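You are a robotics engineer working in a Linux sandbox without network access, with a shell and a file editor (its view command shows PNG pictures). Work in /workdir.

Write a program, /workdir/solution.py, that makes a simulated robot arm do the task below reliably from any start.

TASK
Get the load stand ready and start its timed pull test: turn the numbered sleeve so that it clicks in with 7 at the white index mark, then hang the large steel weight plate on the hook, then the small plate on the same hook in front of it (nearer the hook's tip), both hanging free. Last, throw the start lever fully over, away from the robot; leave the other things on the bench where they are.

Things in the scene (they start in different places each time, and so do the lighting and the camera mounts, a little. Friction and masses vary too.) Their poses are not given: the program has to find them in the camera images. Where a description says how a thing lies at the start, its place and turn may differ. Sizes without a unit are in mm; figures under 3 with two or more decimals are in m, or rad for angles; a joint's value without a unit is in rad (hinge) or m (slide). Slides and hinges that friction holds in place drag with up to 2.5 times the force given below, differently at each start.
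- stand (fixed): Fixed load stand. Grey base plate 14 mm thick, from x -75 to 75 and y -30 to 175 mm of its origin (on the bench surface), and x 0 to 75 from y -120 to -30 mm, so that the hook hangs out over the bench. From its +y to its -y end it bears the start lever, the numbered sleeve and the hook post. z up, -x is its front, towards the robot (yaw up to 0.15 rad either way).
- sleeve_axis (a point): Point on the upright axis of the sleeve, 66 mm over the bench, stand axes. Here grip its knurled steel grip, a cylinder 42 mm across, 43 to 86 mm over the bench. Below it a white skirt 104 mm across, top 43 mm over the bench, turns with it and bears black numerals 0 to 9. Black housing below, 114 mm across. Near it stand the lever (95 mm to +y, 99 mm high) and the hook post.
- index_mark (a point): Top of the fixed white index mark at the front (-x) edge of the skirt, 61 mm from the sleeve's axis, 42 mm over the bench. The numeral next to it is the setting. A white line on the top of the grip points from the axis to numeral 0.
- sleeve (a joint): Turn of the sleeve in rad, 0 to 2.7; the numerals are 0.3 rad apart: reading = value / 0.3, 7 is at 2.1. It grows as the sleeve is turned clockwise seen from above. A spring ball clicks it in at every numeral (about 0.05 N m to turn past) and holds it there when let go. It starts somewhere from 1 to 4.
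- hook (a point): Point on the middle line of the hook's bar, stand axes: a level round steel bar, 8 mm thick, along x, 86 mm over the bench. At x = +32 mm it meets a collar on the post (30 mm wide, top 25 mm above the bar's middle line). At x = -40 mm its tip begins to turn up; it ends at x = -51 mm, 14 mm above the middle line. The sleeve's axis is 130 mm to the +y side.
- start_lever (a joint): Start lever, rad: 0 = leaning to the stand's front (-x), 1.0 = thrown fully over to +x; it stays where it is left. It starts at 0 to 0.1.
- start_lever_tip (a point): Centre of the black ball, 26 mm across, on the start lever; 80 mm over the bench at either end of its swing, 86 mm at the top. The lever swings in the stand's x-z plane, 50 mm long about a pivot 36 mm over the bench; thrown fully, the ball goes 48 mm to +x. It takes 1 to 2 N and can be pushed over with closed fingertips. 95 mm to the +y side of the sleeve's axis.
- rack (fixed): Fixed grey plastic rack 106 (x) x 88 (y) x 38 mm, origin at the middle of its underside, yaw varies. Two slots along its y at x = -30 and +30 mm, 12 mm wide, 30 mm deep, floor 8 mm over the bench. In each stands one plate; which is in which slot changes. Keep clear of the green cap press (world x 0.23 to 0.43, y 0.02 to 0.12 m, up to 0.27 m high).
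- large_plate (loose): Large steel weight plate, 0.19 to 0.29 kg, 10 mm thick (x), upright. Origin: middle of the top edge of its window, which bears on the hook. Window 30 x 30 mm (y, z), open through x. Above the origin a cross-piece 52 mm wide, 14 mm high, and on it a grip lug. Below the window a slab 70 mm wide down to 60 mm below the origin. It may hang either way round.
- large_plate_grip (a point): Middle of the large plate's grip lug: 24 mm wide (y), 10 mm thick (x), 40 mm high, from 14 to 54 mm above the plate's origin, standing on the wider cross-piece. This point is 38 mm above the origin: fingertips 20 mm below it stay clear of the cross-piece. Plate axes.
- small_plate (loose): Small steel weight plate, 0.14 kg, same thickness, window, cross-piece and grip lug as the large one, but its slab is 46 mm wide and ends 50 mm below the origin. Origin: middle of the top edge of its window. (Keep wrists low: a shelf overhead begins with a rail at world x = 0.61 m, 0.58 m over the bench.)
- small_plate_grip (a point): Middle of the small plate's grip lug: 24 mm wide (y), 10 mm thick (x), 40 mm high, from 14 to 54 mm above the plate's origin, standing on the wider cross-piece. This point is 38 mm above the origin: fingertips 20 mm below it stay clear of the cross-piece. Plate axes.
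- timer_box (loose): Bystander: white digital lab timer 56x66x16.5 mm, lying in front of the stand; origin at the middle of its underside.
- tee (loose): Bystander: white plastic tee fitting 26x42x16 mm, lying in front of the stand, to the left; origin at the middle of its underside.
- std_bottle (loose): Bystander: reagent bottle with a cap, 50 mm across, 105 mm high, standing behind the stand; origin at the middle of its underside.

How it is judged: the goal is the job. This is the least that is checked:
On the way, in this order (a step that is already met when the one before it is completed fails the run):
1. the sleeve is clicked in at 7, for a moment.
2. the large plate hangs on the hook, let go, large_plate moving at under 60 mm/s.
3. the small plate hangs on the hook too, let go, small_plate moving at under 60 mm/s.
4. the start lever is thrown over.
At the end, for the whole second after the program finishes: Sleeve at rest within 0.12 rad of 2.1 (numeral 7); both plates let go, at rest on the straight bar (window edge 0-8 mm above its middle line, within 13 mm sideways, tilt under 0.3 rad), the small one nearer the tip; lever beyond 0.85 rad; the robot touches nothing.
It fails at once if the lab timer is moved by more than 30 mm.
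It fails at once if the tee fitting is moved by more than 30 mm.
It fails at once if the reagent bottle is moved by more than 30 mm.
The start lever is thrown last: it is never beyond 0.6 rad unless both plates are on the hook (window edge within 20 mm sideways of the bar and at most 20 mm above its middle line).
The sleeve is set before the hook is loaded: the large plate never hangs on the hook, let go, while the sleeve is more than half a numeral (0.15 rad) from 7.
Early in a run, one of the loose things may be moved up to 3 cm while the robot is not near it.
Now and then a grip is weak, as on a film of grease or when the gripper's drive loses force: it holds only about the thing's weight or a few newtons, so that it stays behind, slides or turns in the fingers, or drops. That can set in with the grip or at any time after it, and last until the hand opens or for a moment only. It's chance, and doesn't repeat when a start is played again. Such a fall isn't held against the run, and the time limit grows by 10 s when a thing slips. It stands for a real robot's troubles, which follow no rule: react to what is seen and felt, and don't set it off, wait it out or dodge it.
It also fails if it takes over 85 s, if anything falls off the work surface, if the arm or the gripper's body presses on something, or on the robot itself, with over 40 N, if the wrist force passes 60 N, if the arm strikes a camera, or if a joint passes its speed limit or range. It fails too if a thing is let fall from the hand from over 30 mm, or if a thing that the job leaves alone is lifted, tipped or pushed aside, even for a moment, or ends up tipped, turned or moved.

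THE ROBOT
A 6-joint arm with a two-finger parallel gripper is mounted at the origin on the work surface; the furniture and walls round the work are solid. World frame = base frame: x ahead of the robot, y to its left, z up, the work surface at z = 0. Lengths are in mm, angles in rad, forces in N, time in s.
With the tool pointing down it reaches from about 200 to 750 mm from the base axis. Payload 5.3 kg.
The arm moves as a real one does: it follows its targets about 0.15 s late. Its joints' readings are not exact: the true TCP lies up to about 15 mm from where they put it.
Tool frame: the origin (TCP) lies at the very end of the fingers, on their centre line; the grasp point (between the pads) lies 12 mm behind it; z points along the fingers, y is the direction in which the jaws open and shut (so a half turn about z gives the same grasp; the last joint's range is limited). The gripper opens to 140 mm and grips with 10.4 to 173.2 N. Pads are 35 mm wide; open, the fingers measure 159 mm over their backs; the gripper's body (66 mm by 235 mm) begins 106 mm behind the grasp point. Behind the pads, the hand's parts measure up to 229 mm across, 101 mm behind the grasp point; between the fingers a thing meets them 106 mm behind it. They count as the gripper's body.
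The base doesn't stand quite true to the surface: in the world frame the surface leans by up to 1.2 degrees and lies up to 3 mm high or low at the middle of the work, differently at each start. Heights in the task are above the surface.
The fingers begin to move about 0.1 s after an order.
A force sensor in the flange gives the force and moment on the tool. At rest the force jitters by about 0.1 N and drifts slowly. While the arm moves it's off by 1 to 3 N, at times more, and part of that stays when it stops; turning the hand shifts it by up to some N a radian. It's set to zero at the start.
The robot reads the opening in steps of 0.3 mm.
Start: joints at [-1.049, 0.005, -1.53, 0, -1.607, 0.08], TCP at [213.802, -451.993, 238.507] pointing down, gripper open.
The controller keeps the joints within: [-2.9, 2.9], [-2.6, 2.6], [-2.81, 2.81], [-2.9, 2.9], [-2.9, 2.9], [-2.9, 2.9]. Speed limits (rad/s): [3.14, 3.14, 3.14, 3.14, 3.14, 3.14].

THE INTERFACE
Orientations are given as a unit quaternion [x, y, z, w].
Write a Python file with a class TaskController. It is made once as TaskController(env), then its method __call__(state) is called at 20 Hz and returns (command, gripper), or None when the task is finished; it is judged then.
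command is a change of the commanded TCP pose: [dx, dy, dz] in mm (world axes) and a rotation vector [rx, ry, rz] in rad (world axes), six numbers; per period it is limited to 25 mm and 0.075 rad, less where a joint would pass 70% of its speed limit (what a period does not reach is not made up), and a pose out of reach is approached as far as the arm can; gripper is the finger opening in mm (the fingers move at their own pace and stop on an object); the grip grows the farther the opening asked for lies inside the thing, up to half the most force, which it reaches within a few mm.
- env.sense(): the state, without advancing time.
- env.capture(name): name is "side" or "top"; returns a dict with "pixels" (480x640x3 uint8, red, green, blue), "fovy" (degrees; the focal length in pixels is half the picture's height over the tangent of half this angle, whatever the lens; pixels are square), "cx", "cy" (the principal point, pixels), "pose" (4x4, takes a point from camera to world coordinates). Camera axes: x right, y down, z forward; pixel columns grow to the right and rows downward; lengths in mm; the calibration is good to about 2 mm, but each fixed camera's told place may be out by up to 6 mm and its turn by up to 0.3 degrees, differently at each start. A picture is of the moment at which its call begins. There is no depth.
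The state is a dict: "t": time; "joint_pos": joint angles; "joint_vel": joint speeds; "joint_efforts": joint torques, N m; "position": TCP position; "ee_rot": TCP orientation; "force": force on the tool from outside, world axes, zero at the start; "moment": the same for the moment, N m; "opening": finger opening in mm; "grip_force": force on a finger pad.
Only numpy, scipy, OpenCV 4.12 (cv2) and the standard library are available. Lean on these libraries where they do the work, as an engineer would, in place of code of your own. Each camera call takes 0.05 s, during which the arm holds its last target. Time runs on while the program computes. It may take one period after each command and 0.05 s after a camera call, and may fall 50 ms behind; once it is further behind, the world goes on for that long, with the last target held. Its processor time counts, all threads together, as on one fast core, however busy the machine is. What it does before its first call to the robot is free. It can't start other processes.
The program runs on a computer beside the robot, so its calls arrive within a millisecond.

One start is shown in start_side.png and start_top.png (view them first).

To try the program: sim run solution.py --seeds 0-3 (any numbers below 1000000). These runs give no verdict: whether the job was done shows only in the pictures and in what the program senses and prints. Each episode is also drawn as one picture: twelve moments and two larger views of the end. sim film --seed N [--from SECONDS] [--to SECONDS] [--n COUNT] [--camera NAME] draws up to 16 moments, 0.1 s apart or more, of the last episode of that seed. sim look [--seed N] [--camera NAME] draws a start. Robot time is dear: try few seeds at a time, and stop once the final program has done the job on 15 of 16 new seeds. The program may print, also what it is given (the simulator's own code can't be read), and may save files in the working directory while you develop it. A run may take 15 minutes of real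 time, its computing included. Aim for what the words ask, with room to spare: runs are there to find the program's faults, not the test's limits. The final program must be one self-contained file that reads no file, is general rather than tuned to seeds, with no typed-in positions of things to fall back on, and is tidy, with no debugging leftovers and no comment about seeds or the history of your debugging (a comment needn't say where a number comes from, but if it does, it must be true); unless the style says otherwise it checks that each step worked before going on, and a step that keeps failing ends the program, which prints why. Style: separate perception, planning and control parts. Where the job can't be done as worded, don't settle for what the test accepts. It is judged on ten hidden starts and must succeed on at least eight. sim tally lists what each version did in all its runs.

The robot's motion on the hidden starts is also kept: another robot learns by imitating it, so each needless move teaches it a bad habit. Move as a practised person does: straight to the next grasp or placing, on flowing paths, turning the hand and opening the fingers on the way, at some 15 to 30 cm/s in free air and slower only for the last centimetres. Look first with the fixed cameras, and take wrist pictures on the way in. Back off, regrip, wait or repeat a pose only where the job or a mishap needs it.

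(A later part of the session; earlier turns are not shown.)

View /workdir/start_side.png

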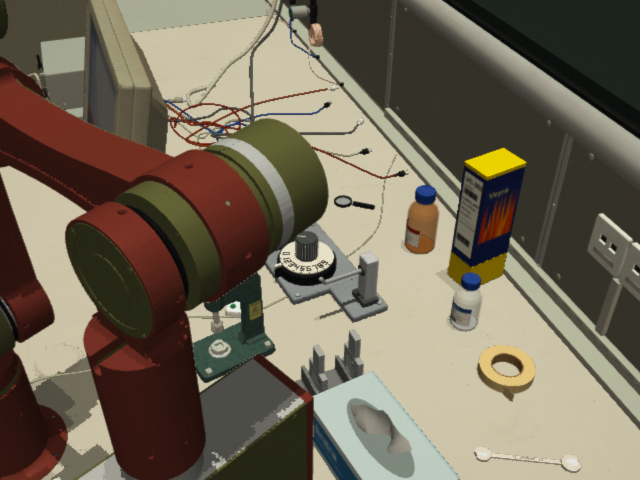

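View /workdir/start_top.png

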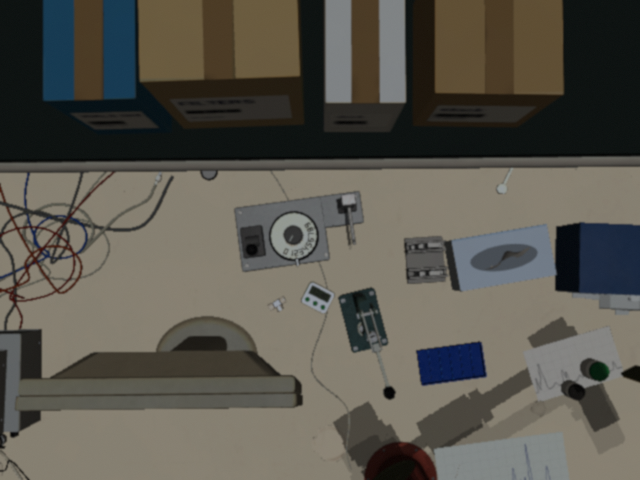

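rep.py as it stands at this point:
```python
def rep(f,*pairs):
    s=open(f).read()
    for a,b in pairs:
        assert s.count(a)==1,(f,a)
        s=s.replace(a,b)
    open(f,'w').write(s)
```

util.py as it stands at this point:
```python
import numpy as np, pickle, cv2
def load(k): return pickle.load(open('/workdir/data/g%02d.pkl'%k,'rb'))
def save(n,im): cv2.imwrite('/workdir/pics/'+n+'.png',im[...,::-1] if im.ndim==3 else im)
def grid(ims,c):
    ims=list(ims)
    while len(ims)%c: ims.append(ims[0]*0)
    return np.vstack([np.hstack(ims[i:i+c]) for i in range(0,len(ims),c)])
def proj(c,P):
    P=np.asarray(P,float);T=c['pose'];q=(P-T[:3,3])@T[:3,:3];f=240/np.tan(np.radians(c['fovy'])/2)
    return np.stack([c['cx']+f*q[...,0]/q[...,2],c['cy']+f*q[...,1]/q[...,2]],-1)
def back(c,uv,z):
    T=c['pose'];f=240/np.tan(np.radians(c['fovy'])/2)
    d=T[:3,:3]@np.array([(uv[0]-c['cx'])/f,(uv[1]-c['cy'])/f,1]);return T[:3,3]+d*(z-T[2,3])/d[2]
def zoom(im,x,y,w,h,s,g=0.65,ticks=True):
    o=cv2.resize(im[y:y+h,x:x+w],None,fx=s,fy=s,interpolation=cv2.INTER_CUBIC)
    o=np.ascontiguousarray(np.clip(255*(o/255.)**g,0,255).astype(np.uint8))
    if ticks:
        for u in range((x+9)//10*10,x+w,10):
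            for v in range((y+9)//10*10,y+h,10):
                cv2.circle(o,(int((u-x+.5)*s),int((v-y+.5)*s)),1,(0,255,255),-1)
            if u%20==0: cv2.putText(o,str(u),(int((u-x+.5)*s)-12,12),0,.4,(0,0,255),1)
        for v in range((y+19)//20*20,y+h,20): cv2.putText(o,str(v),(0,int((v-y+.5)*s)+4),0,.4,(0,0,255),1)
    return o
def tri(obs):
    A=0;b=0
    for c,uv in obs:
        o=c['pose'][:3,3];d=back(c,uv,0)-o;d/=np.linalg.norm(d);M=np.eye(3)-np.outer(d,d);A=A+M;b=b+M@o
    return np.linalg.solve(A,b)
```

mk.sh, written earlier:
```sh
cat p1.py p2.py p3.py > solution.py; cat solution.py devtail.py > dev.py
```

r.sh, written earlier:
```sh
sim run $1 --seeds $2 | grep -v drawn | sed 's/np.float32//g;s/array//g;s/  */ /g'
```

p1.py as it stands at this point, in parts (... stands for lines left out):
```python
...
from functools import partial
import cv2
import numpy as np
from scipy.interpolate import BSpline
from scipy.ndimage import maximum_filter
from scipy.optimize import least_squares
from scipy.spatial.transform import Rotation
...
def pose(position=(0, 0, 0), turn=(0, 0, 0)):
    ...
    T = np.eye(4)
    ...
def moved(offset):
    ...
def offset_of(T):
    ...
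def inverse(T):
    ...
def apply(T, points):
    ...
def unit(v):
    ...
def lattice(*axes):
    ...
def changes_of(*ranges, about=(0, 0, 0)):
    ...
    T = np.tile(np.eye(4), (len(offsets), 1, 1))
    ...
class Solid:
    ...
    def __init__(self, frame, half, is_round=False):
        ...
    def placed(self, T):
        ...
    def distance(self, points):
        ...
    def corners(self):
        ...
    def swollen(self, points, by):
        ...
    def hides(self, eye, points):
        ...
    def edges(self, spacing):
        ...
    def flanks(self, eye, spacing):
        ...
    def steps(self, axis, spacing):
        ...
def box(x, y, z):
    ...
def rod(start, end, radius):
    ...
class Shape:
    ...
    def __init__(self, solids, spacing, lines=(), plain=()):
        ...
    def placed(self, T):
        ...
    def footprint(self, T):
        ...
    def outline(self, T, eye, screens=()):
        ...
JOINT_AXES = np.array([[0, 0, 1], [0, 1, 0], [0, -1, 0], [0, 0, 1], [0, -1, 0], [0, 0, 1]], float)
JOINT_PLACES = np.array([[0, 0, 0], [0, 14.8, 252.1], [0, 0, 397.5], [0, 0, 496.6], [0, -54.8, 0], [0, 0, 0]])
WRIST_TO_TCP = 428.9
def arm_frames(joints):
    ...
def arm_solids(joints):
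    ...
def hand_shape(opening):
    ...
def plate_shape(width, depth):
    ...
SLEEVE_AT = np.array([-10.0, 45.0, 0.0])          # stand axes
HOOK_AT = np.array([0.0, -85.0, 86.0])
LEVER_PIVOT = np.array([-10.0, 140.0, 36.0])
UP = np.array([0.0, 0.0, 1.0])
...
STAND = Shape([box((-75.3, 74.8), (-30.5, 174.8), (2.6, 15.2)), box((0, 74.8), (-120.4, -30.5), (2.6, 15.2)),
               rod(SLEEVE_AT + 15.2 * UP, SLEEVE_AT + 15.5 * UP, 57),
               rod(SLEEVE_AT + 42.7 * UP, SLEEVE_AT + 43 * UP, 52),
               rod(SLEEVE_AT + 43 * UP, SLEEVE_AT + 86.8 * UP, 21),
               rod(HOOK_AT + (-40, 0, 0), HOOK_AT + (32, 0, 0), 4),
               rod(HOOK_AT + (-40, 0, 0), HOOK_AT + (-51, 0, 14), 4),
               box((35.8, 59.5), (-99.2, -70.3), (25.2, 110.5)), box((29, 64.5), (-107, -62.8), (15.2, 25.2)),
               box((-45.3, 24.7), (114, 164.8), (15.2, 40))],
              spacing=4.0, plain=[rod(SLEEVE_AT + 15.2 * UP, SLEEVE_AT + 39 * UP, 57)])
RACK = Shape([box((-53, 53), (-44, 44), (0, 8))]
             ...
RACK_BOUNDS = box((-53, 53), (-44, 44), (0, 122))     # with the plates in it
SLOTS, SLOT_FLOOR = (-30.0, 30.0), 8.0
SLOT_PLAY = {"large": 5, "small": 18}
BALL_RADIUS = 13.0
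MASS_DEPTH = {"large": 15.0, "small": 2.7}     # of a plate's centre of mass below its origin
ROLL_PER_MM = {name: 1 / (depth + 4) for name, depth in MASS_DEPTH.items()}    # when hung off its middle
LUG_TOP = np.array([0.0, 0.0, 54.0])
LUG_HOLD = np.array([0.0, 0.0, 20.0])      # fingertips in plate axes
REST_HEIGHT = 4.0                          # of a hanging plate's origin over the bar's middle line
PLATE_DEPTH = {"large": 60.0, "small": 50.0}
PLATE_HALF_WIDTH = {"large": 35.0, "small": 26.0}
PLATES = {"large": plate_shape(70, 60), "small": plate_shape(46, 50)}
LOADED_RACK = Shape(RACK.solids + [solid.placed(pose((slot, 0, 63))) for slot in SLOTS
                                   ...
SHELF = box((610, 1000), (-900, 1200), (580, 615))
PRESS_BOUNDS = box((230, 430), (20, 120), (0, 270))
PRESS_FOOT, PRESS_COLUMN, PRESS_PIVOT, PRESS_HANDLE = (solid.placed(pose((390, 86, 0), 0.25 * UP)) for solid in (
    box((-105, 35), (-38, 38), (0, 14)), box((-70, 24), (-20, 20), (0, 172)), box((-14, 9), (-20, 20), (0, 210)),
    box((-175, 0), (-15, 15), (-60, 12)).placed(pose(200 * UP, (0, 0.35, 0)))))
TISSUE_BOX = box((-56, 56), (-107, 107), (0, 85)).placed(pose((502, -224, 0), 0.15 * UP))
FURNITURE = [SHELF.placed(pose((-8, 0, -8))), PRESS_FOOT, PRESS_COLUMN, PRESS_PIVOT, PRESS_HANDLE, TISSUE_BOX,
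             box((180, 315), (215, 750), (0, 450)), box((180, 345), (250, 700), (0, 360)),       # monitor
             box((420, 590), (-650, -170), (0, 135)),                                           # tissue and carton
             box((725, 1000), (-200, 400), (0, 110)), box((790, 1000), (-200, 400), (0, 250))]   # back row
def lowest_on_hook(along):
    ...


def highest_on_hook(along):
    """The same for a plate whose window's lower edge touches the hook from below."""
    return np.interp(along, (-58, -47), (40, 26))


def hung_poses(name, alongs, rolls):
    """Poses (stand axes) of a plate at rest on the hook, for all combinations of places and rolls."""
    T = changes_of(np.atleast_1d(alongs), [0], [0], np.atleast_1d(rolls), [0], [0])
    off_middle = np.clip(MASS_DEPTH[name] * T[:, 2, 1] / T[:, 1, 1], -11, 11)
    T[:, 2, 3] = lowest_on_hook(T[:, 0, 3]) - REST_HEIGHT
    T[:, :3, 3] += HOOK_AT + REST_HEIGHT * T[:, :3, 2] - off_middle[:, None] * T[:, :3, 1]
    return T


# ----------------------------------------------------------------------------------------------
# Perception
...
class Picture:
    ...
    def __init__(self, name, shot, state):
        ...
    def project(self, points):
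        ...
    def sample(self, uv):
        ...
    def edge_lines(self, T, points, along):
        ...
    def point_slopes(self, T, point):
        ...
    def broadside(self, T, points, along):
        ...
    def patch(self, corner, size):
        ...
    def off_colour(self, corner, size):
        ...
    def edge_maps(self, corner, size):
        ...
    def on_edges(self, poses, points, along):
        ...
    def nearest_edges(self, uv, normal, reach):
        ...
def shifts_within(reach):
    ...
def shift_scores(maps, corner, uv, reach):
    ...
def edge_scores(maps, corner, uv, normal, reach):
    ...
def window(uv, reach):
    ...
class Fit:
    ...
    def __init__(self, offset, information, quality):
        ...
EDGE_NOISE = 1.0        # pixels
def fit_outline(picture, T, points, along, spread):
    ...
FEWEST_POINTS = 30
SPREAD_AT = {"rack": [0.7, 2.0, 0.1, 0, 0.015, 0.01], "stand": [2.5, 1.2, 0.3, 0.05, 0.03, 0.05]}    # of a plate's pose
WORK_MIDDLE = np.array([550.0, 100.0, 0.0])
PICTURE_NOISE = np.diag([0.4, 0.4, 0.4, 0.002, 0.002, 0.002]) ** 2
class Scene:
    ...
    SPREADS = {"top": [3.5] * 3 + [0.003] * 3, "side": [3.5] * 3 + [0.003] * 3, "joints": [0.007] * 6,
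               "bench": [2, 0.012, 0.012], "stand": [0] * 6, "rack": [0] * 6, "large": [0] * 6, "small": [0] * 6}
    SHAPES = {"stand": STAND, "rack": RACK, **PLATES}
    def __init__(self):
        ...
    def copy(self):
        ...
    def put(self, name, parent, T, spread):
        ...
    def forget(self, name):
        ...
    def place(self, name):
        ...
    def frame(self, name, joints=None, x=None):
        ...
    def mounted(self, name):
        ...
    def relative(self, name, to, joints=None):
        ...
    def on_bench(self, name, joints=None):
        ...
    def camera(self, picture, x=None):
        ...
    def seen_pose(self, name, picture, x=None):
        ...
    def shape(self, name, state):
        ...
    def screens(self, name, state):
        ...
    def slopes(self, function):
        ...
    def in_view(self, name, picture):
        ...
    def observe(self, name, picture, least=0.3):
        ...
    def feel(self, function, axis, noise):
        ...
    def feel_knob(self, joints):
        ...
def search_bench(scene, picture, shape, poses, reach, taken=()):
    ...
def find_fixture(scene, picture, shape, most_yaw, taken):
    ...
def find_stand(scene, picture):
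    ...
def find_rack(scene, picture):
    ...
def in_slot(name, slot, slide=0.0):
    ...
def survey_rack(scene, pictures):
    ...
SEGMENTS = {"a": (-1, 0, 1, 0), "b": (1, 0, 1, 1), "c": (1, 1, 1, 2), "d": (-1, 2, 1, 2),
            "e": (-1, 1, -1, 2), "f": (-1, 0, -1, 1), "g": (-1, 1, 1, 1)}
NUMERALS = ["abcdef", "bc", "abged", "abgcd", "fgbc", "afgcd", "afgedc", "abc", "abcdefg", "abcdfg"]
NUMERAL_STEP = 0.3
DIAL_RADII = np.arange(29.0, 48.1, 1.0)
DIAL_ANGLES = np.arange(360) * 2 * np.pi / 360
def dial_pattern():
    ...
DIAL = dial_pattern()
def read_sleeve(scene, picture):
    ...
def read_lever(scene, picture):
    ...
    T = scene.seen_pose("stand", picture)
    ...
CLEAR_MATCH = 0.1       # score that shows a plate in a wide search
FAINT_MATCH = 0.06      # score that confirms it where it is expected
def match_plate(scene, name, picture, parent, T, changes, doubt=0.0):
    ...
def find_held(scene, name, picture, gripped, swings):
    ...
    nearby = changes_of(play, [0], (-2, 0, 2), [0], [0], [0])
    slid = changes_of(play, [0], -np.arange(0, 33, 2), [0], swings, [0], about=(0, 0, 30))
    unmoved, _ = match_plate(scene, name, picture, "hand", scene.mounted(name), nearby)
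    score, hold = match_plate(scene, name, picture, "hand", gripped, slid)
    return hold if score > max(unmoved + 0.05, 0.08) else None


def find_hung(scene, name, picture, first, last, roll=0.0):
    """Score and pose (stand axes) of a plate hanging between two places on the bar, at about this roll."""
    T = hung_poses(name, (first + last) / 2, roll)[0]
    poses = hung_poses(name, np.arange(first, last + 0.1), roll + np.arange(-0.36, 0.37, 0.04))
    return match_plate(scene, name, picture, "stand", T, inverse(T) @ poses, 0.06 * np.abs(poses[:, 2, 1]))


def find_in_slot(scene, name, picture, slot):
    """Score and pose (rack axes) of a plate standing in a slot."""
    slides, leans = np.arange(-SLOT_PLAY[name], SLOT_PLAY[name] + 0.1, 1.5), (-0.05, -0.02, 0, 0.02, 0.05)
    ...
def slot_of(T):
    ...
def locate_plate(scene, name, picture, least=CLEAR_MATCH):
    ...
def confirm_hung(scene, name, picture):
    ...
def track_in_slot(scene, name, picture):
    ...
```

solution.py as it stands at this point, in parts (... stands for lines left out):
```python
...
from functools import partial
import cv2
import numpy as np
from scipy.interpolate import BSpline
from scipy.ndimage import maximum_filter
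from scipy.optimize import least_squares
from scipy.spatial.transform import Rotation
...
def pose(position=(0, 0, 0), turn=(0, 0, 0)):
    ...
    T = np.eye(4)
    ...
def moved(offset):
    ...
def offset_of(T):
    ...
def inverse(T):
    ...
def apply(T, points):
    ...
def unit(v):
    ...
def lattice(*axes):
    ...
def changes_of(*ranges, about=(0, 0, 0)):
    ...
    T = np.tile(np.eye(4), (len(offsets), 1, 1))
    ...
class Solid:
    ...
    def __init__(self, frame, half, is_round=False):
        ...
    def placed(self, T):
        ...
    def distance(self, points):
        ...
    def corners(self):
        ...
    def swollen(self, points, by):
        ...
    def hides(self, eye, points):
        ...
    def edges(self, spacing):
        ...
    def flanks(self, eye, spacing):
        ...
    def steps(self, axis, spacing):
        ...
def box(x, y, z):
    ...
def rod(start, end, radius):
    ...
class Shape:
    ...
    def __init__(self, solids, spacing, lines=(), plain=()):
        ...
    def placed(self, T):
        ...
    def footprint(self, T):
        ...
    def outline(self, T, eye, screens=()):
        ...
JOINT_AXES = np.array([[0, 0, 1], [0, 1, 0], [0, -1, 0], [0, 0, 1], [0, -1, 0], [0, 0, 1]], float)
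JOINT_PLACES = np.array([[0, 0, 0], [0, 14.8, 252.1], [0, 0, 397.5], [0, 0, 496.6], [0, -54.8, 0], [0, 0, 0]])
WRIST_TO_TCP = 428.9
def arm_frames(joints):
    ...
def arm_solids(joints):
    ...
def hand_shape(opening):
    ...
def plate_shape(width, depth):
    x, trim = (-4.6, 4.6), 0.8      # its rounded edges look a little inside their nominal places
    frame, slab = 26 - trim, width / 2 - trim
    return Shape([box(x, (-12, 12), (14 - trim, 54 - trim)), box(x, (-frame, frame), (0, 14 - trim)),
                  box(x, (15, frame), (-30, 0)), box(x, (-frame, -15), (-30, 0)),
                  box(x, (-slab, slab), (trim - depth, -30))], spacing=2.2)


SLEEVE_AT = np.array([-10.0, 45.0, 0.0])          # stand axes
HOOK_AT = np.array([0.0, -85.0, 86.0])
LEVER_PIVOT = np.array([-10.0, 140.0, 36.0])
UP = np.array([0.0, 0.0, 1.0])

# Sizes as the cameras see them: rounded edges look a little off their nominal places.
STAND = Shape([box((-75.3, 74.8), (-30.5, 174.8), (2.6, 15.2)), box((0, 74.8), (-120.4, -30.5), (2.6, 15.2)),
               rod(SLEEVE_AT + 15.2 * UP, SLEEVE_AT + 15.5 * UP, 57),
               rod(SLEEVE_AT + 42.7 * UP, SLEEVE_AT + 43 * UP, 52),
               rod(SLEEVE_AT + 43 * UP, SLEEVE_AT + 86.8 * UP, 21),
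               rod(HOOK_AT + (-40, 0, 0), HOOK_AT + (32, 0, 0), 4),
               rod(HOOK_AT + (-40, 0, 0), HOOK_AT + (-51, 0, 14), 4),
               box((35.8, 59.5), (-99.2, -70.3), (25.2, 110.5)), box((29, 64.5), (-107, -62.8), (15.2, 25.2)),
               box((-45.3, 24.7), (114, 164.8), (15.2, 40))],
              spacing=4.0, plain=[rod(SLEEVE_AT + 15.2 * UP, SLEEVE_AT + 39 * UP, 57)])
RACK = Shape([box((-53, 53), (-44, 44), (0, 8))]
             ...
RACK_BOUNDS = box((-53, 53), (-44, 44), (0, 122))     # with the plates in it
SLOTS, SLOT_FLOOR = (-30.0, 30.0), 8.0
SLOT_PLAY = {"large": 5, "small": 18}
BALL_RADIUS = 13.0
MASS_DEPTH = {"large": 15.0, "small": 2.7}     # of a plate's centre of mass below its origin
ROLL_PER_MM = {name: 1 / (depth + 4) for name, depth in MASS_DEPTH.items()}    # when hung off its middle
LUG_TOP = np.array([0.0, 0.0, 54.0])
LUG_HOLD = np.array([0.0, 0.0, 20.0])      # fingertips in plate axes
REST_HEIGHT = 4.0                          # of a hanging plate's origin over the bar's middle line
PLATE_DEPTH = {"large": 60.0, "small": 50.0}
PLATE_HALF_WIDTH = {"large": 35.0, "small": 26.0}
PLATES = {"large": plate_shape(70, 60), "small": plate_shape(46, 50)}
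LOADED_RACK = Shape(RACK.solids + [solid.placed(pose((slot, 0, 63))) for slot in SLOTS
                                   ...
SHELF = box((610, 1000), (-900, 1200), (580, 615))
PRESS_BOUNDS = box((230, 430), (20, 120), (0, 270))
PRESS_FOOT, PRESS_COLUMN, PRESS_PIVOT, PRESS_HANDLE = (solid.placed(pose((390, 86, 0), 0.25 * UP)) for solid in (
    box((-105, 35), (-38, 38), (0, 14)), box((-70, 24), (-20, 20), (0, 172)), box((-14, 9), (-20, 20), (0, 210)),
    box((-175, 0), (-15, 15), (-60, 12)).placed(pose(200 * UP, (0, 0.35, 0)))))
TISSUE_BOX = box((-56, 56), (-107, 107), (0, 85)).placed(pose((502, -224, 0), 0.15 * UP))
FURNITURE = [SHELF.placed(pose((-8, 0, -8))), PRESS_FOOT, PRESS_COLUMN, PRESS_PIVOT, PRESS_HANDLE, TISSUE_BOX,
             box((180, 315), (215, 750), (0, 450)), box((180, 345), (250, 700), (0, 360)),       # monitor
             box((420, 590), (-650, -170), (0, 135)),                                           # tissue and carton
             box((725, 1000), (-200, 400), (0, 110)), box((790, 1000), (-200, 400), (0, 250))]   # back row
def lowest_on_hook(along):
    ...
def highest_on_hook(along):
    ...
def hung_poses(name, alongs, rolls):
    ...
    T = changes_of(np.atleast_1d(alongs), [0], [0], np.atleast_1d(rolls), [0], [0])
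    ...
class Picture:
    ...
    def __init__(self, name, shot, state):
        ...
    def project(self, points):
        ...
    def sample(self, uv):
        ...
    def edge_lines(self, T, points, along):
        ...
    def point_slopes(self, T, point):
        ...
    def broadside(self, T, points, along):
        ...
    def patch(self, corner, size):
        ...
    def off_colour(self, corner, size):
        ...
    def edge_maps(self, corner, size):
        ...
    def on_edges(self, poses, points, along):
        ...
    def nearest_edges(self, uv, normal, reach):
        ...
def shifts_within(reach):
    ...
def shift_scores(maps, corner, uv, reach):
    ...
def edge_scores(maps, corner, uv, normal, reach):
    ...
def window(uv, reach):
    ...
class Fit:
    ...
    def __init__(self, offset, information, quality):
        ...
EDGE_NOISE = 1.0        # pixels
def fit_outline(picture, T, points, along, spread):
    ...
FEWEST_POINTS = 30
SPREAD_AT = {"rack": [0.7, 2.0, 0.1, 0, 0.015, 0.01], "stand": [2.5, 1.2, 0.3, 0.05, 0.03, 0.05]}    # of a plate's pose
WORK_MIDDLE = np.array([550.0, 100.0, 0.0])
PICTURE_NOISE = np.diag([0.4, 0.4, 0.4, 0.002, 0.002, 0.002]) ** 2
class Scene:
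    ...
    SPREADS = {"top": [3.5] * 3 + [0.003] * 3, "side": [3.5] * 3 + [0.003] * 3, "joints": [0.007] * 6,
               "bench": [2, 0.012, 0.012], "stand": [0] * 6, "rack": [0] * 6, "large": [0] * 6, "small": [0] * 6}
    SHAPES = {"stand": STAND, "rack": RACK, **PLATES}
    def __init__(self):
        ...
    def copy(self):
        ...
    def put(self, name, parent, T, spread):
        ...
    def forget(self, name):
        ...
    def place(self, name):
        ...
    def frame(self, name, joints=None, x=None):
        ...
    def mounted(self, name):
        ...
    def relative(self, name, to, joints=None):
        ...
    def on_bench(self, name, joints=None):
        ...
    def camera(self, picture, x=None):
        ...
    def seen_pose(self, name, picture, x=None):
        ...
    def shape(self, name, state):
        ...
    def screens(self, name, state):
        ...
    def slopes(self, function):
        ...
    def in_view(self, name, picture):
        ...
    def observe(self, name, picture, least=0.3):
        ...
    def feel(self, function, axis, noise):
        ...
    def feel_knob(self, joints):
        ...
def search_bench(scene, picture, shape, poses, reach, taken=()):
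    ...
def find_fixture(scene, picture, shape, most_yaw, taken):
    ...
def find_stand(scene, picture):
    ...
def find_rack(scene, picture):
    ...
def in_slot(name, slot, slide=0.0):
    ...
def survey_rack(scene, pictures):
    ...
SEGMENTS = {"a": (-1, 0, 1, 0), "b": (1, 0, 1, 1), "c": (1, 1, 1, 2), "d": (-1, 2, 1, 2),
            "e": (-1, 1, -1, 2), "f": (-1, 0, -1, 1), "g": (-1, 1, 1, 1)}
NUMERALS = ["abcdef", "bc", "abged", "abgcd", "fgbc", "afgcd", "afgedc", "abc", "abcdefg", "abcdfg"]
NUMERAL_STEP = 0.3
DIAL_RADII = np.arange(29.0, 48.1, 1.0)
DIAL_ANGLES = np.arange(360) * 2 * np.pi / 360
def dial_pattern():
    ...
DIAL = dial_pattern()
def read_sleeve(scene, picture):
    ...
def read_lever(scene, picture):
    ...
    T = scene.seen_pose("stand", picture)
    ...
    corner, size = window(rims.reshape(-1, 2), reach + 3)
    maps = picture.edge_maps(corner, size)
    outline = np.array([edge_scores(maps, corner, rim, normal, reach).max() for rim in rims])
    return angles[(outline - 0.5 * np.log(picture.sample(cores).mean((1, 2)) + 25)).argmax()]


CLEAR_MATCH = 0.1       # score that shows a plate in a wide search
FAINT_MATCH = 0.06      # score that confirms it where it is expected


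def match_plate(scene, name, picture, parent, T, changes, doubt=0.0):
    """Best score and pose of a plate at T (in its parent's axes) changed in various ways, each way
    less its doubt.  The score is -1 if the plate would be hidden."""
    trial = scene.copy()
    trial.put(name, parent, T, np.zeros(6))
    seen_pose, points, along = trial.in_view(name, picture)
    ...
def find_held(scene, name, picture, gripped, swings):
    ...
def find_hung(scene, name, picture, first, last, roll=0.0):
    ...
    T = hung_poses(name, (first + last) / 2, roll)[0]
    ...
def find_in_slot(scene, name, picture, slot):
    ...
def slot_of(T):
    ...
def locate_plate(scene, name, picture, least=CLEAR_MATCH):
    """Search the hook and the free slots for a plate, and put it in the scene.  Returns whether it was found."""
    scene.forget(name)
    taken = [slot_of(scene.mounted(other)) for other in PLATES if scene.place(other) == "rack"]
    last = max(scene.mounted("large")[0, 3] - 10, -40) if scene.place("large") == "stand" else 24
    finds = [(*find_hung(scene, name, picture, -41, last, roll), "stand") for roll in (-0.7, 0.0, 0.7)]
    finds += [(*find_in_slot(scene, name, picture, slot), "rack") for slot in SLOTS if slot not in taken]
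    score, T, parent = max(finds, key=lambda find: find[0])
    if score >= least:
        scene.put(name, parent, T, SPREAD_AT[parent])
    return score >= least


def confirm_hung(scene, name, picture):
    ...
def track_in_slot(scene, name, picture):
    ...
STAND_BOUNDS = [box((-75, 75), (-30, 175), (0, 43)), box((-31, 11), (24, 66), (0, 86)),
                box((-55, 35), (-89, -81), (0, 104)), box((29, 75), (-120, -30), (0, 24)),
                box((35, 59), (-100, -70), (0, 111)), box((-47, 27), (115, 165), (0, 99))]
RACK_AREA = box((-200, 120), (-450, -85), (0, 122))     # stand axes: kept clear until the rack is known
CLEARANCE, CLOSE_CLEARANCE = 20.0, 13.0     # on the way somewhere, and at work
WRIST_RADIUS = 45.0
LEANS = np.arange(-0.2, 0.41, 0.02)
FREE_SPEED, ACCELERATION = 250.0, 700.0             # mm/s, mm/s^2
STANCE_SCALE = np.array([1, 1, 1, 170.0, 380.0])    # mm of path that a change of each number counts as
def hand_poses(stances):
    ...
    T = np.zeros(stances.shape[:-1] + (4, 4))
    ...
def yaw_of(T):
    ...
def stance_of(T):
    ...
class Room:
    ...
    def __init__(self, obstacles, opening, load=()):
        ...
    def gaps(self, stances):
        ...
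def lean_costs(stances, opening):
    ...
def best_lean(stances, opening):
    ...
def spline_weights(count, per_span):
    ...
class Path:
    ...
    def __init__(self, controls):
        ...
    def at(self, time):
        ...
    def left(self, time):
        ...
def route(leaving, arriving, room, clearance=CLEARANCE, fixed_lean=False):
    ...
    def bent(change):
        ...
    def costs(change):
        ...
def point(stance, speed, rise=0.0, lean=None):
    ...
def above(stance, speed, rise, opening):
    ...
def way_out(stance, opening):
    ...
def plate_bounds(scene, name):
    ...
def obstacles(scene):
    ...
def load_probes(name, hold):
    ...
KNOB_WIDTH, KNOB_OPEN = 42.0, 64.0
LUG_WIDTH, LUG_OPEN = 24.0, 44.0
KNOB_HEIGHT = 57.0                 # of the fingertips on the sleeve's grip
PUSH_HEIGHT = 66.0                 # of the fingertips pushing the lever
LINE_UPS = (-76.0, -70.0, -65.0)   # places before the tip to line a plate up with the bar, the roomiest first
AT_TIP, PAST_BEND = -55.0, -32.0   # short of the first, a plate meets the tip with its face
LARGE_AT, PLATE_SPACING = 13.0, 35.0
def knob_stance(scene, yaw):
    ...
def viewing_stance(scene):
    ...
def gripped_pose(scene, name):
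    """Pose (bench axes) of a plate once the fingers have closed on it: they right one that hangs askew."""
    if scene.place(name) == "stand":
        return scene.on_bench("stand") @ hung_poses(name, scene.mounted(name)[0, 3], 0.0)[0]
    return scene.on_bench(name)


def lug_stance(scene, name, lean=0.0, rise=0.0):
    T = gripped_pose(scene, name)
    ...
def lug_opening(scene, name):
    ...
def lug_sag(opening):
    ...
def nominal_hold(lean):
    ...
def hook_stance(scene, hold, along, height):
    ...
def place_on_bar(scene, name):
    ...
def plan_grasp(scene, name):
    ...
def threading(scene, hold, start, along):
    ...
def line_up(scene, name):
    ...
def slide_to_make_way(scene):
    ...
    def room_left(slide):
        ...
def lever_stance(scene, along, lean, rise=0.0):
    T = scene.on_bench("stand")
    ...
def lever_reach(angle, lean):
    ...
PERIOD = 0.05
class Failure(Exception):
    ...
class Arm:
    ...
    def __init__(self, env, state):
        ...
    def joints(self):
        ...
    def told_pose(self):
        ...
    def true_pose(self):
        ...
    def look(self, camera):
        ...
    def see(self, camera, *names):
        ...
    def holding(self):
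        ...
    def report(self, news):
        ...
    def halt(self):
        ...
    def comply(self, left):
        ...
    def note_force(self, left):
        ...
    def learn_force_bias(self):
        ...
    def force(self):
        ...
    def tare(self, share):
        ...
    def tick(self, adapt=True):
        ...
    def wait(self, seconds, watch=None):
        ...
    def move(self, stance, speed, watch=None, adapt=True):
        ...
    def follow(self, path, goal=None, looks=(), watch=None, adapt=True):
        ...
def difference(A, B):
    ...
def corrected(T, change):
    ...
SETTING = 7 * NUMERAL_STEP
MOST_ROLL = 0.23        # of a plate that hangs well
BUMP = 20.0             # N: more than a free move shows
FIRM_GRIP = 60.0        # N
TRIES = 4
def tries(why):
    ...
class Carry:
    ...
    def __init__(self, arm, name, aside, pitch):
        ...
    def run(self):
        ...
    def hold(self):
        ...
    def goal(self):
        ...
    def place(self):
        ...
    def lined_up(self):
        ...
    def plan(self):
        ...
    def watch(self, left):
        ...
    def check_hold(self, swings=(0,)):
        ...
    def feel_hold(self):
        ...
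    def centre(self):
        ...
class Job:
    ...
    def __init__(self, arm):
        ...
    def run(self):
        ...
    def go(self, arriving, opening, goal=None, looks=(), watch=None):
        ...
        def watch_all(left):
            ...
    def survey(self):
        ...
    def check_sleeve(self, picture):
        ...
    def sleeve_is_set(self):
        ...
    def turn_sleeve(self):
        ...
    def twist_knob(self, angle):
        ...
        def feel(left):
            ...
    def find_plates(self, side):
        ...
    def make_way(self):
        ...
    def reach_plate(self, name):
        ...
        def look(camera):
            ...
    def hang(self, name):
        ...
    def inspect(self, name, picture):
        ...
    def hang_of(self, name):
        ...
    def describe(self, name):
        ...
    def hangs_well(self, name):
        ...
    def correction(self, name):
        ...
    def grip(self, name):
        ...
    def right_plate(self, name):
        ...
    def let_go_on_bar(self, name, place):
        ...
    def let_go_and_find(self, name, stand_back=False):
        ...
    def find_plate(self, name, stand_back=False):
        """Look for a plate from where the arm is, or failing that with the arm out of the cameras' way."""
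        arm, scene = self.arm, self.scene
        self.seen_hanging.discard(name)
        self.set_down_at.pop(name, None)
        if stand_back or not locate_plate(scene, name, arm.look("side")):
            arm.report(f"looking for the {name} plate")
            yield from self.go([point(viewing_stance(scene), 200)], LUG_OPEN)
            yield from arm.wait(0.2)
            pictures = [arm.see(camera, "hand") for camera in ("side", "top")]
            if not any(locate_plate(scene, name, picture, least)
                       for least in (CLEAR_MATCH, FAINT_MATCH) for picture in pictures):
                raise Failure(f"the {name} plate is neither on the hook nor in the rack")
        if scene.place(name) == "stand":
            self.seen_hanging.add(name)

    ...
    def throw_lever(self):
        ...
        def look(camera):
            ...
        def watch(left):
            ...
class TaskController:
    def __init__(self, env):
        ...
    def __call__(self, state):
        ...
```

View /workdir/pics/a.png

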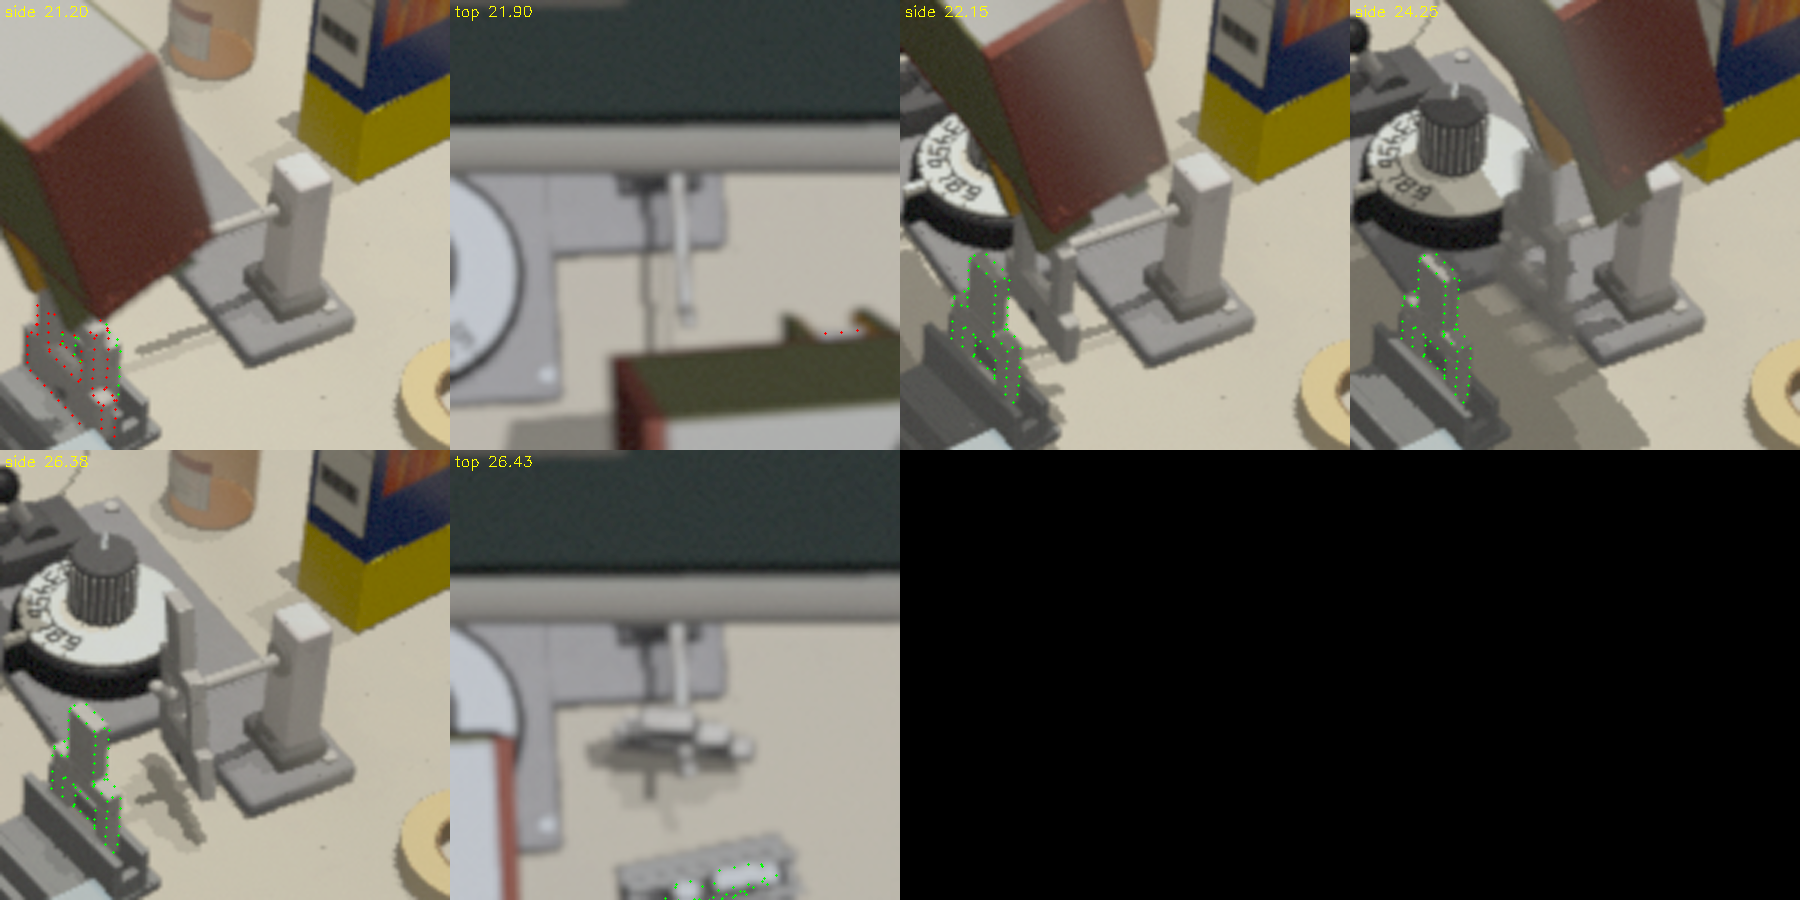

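```bash
cd /workdir && python3 - <<'EOF'
from rep import rep
rep('p1.py',
('''def hung_poses(name, alongs, rolls):
    """Poses (stand axes) of a plate at rest on the hook, for all combinations of places and rolls."""
    T = changes_of(np.atleast_1d(alongs), [0], [0], np.atleast_1d(rolls), [0], [0])
    off_middle = np.clip(MASS_DEPTH[name] * T[:, 2, 1] / T[:, 1, 1], -11, 11)
    T[:, 2, 3] = lowest_on_hook(T[:, 0, 3]) - REST_HEIGHT
''','''def hung_poses(name, alongs, rolls, yaw=0.0):
    """Poses (stand axes) of a plate at rest on the hook, for all combinations of places and rolls."""
    T = changes_of(np.atleast_1d(alongs), [0], [0], np.atleast_1d(rolls), [0], [0])
    off_middle = np.clip(MASS_DEPTH[name] * T[:, 2, 1] / T[:, 1, 1], -11, 11)
    T[:, :3, :3] = pose(turn=yaw * UP)[:3, :3] @ T[:, :3, :3]
    T[:, 2, 3] = lowest_on_hook(T[:, 0, 3]) - REST_HEIGHT
'''),
('''def find_hung(scene, name, picture, first, last, roll=0.0):
    """Score and pose (stand axes) of a plate hanging between two places on the bar, at about this roll."""
    T = hung_poses(name, (first + last) / 2, roll)[0]
    poses = hung_poses(name, np.arange(first, last + 0.1), roll + np.arange(-0.36, 0.37, 0.04))
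''','''def find_hung(scene, name, picture, first, last, roll=0.0, yaw=0.0):
    """Score and pose (stand axes) of a plate hanging between two places on the bar, at about this roll."""
    T = hung_poses(name, (first + last) / 2, roll, yaw)[0]
    poses = hung_poses(name, np.arange(first, last + 0.1), roll + np.arange(-0.36, 0.37, 0.04), yaw)
'''))
EOF
sh mk.sh; cat > t25.py <<'EOF'
from util import *
from solution import *
import time
np.set_printoptions(precision=2,suppress=True,linewidth=220)
L=pickle.load(open('data/r29823_908.pkl','rb'))
for P in L['pics'][-3:]:
    p=Picture(*P[:3]);sc=Scene();sc.x,sc.cov,sc.mounts=L['final']
    for yaw in np.arange(-.4,.41,.1):
        t=time.time();s,T=find_hung(sc,'large',p,-41,24,0,yaw);print(P[0],'%.1f %.2f'%(yaw,s),offset_of(T),'%.0f ms'%(1e3*(time.time()-t)))
EOF
python3 t25.py
```

```text
side -0.4 -0.01 [-32.7  -84.3   89.97  -0.04   0.01  -0.4 ] 64 ms
side -0.3 0.00 [-17.  -85.   90.   -0.    0.   -0.3] 60 ms
side -0.2 0.00 [ -1.1  -80.57  89.01  -0.24   0.02  -0.2 ] 60 ms
side -0.1 0.01 [-36.7  -81.99  94.43  -0.16   0.01  -0.1 ] 57 ms
side -0.0 0.03 [-25.   -82.73  89.75  -0.12   0.     0.  ] 56 ms
side 0.1 0.09 [-27.15 -83.49  89.89  -0.08  -0.     0.1 ] 56 ms
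side 0.2 0.02 [-27.85 -85.74  89.97   0.04   0.     0.2 ] 55 ms
side 0.3 -0.01 [-23.22 -84.27  89.97  -0.04  -0.01   0.3 ] 50 ms
side 0.4 -0.01 [  5.11 -82.91  89.75  -0.12  -0.02   0.4 ] 46 ms
side -0.4 -0.01 [ 14.82 -87.79  89.56   0.16  -0.03  -0.4 ] 59 ms
side -0.3 0.01 [-20.11 -82.11  89.56  -0.16   0.02  -0.3 ] 63 ms
side -0.2 0.07 [-25.81 -79.14  88.23  -0.32   0.03  -0.2 ] 54 ms
side -0.1 0.16 [-28.62 -81.24  89.32  -0.2    0.01  -0.1 ] 56 ms
side -0.0 0.02 [-31.   -81.97  89.56  -0.16   0.     0.  ] 60 ms
side 0.1 0.01 [-36.08 -84.24  93.62  -0.04  -0.     0.1 ] 64 ms
side 0.2 -0.01 [ 16.3  -86.49  89.89   0.08   0.01   0.2 ] 67 ms
side 0.3 -0.02 [  6.33 -82.83  89.75  -0.12  -0.02   0.3 ] 68 ms
side 0.4 -0.02 [  4.  -85.   90.   -0.   -0.    0.4] 41 ms
top -0.4 0.01 [ 24.  -85.   90.   -0.    0.   -0.4] 56 ms
top -0.3 0.04 [ 22.88 -88.61  89.32   0.2   -0.03  -0.3 ] 56 ms
top -0.2 0.01 [ 21.4  -87.97  89.56   0.16  -0.02  -0.2 ] 49 ms
top -0.1 0.01 [-35.92 -84.24  93.62  -0.04   0.    -0.1 ] 47 ms
top -0.0 0.02 [-36.   -84.24  93.62  -0.04   0.     0.  ] 48 ms
top 0.1 0.03 [  9.45 -89.49  89.01   0.24   0.01   0.1 ] 49 ms
top 0.2 0.04 [-38.67 -91.56  96.28   0.36   0.04   0.2 ] 47 ms
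top 0.3 0.01 [-27.33 -87.17  89.75   0.12   0.02   0.3 ] 46 ms
top 0.4 0.01 [ 15.47 -88.48  89.32   0.2    0.04   0.4 ] 47 ms
```

```bash
cd /workdir && cat > t26.py <<'EOF'
import glob
from util import *
from solution import *
np.set_printoptions(precision=2,suppress=True,linewidth=220)
W=[(-.7,0),(.7,0)]+[(0,y) for y in (-.2,-.1,0,.1,.2)]
for f in sorted(glob.glob('data/r29[2-7][0-9]*.pkl')):
    L=pickle.load(open(f,'rb'));out=[]
    sc=Scene();sc.x,sc.cov,sc.mounts=L['final'];sc.mounts=dict(sc.mounts);sc.forget('large');sc.forget('small')
    for P in [P for P in L['pics'] if 5.5<P[2]['t']<9][-2:]:
        p=Picture(*P[:3])
        out.append((P[0],*[round(float(max(find_hung(sc,n,p,-41,24,*w)[0] for w in W)),2) for n in PLATES]))
    print(f,out)
EOF
python3 t26.py
```

```text
data/r29253_360.pkl [('side', 0.04, 0.01), ('top', 0.02, 0.1)]
data/r29254_359.pkl [('side', 0.0, 0.03), ('top', 0.01, 0.03)]
data/r29257_363.pkl [('side', 0.01, 0.03), ('top', 0.05, 0.06)]
data/r29262_365.pkl [('side', 0.01, 0.0), ('top', 0.05, 0.05)]
data/r29301_393.pkl [('side', 0.02, 0.02), ('top', 0.04, 0.11)]
data/r29304_396.pkl [('side', 0.0, 0.02), ('top', 0.01, 0.04)]
data/r29309_417.pkl [('side', 0.04, 0.05), ('top', 0.03, 0.07)]
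data/r29315_409.pkl [('side', -0.01, -0.0), ('top', 0.04, 0.04)]
data/r29641_751.pkl [('side', 0.06, 0.04), ('top', 0.03, 0.08)]
data/r29652_753.pkl [('side', 0.02, 0.01), ('top', 0.07, 0.08)]
data/r29739_834.pkl [('side', 0.02, 0.01), ('top', 0.05, 0.07)]
```

```bash
cd /workdir && python3 - <<'EOF'
from rep import rep
rep('p1.py',
('''    finds = [(*find_hung(scene, name, picture, -41, last, roll), "stand") for roll in (-0.7, 0.0, 0.7)]
''','''    turns = [(-0.7, 0), (0.7, 0), *((0, yaw) for yaw in (0, -0.1, 0.1, -0.2, 0.2))]
    finds = [(*find_hung(scene, name, picture, -41, last, *turn), "stand") for turn in turns]
'''),
('''FAINT_MATCH = 0.06      # score that confirms it where it is expected
''','''FAINT_MATCH = 0.06      # score that confirms it where it is expected
LAST_SEARCHES = (("side", CLEAR_MATCH), ("top", 0.14), ("side", 0.07))      # cameras and scores for a lost plate
'''))
rep('p2.py',
('''        return scene.on_bench("stand") @ hung_poses(name, scene.mounted(name)[0, 3], 0.0)[0]
''','''        T = scene.mounted(name)
        return scene.on_bench("stand") @ hung_poses(name, T[0, 3], 0.0, yaw_of(T))[0]
'''))
rep('p3.py',
('''            pictures = [arm.see(camera, "hand") for camera in ("side", "top")]
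            if not any(locate_plate(scene, name, picture, least)
                       for least in (CLEAR_MATCH, FAINT_MATCH) for picture in pictures):
''','''            if not any(locate_plate(scene, name, arm.see(camera, "hand"), least) for camera, least in LAST_SEARCHES):
'''))
EOF
sh mk.sh; awk 'length>120{print FILENAME": "FNR": "length}' solution.py; sh r.sh inj.py 120
```

```text
seed 120: ran (48.22 s, 1.12 s of it while the program computed)
 peaks (forces smoothed over 0.04 s; joint_speed as a share of its limit): {'wrist_N': 22.0, 'joint_speed': 0.5}
 printed:
 8.8 s: the sleeve is at 3.0
 >> injected at [-160.15 -28.4 -18.03]
 16.5 s: the grip on the large plate went weak
 17.3 s: the large plate slipped out of the fingers
 20.5 s: the grip on the large plate went weak
 >> injected at [-55.11 -1.24 23.34]
 22.8 s: the grip on the large plate went weak
 24.4 s: looking for the large plate
 26.7 s: the large plate hangs at -29 mm on the bar, askew by -0.00 rad
 >> injected at [-65.38 0.23 28.88]
 34.7 s: the grip on the small plate went weak
 34.8 s: the small plate was stopped
 34.9 s: the small plate has slid 12 mm in the fingers
 38.5 s: the small plate hangs at -20 mm on the bar, askew by -0.36 rad
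 46.9 s: done: the sleeve is at 7.0; the large plate hangs at 14 mm on the bar, askew by 0.04 rad; the small plate hangs at -21 mm on the bar, askew by -0.20 rad; the lever is at 1.00 rad
 LOG r30053_56 stand [672.62 83.99 0.05] rack [547.54 -30.04 0.2 ] t=46.9
1 run
```

```bash
cd /workdir && python3 - <<'EOF'
from rep import rep
rep('p1.py',
("# Sizes as the cameras see them: rounded edges look a little off their nominal places.","# Sizes as the cameras see them, which is a little off the nominal ones."),
("# its rounded edges look a little inside their nominal places","# the edges show a little inside their nominal places"))
EOF
sh mk.sh; grep -n "#" solution.py | grep -v -- "-----"; md5sum solution.py; sh r.sh solution.py 30-33
```

```text
23:# Geometry
239:    x, trim = (-4.6, 4.6), 0.8      # the edges show a little inside their nominal places
246:SLEEVE_AT = np.array([-10.0, 45.0, 0.0])          # stand axes
251:# Sizes as the cameras see them, which is a little off the nominal ones.
264:RACK_BOUNDS = box((-53, 53), (-44, 44), (0, 122))     # with the plates in it
268:MASS_DEPTH = {"large": 15.0, "small": 2.7}     # of a plate's centre of mass below its origin
269:ROLL_PER_MM = {name: 1 / (depth + 4) for name, depth in MASS_DEPTH.items()}    # when hung off its middle
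271:LUG_HOLD = np.array([0.0, 0.0, 20.0])      # fingertips in plate axes
272:REST_HEIGHT = 4.0                          # of a hanging plate's origin over the bar's middle line
281:# The room's fixed furniture, in bench axes.
289:             box((180, 315), (215, 750), (0, 450)), box((180, 345), (250, 700), (0, 360)),       # monitor
290:             box((420, 590), (-650, -170), (0, 135)),                                           # tissue and carton
291:             box((725, 1000), (-200, 400), (0, 110)), box((790, 1000), (-200, 400), (0, 250))]   # back row
315:# Perception
435:EDGE_NOISE = 1.0        # pixels
466:SPREAD_AT = {"rack": [0.7, 2.0, 0.1, 0, 0.015, 0.01], "stand": [2.5, 1.2, 0.3, 0.05, 0.03, 0.05]}    # of a plate's pose
752:CLEAR_MATCH = 0.1       # score that shows a plate in a wide search
753:FAINT_MATCH = 0.06      # score that confirms it where it is expected
754:LAST_SEARCHES = (("side", CLEAR_MATCH), ("top", 0.14), ("side", 0.07))      # cameras and scores for a lost plate
769:    if parent == "rack" and upper.any():    # the ribs of an empty slot can pass for the lower part of a plate
834:# Planning.  A stance of the hand is (x, y, z, yaw, lean) in bench axes: the fingers point down,
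835:# turned by yaw about the vertical, their tips leading by lean about the jaws' axis.
841:RACK_AREA = box((-200, 120), (-450, -85), (0, 122))     # stand axes: kept clear until the rack is known
842:CLEARANCE, CLOSE_CLEARANCE = 20.0, 13.0     # on the way somewhere, and at work
845:FREE_SPEED, ACCELERATION = 250.0, 700.0             # mm/s, mm/s^2
846:STANCE_SCALE = np.array([1, 1, 1, 170.0, 380.0])    # mm of path that a change of each number counts as
1019:KNOB_HEIGHT = 57.0                 # of the fingertips on the sleeve's grip
1020:PUSH_HEIGHT = 66.0                 # of the fingertips pushing the lever
1021:LINE_UPS = (-76.0, -70.0, -65.0)   # places before the tip to line a plate up with the bar, the roomiest first
1022:AT_TIP, PAST_BEND = -55.0, -32.0   # short of the first, a plate meets the tip with its face
1143:# Control
1276:MOST_ROLL = 0.23        # of a plate that hangs well
1277:BUMP = 20.0             # N: more than a free move shows
1278:FIRM_GRIP = 60.0        # N
1297:        self.slack = False      # whether the grip was weak a period ago
1298:        self.pressing = 0.0     # force that is left of the last contact
1408:        self.astride = None         # what the open fingers are either side of, if anything
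1409:        self.pitch = 0.0            # at which the plate last reached for is to be threaded
1410:        self.set_down_at = {}       # how far beside the bar's middle each plate was let go
1419:                yield from self.reach_plate("large")     # the looks on the way read the sleeve again
1426:                yield from self.reach_plate("small")     # the looks on the way show the large plate
1457:    # The sleeve
1526:    # The plates
1707:    # The lever
2c1ff140b17af30d1a0667e65fc075f8  solution.py
seed 30: ran (25.82 s, 0.33 s of it while the program computed)
 peaks (forces smoothed over 0.04 s; joint_speed as a share of its limit): {'wrist_N': 29.33, 'joint_speed': 0.35}
 printed:
 24.5 s: done: the sleeve is at 7.0; the large plate hangs at 14 mm on the bar, askew by -0.04 rad; the small plate hangs at -19 mm on the bar, askew by 0.04 rad; the lever is at 0.95 rad
seed 31: ran (25.28 s, 0.33 s of it while the program computed)
 peaks (forces smoothed over 0.04 s; joint_speed as a share of its limit): {'wrist_N': 12.67, 'joint_speed': 0.47}
 printed:
 23.9 s: done: the sleeve is at 7.0; the large plate hangs at 15 mm on the bar, askew by -0.00 rad; the small plate hangs at -19 mm on the bar, askew by -0.04 rad; the lever is at 1.00 rad
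seed 32: ran (25.72 s, 0.32 s of it while the program computed)
 peaks (forces smoothed over 0.04 s; joint_speed as a share of its limit): {'wrist_N': 31.61, 'joint_speed': 0.32}
 printed:
 24.4 s: done: the sleeve is at 7.0; the large plate hangs at 14 mm on the bar, askew by 0.00 rad; the small plate hangs at -18 mm on the bar, askew by -0.04 rad; the lever is at 1.00 rad
seed 33: ran (25.91 s, 0.36 s of it while the program computed)
 peaks (forces smoothed over 0.04 s; joint_speed as a share of its limit): {'wrist_N': 14.37, 'joint_speed': 0.38}
 printed:
 24.6 s: done: the sleeve is at 7.1; the large plate hangs at 15 mm on the bar, askew by 0.00 rad; the small plate hangs at -19 mm on the bar, askew by 0.08 rad; the lever is at 0.95 rad
4 run
```

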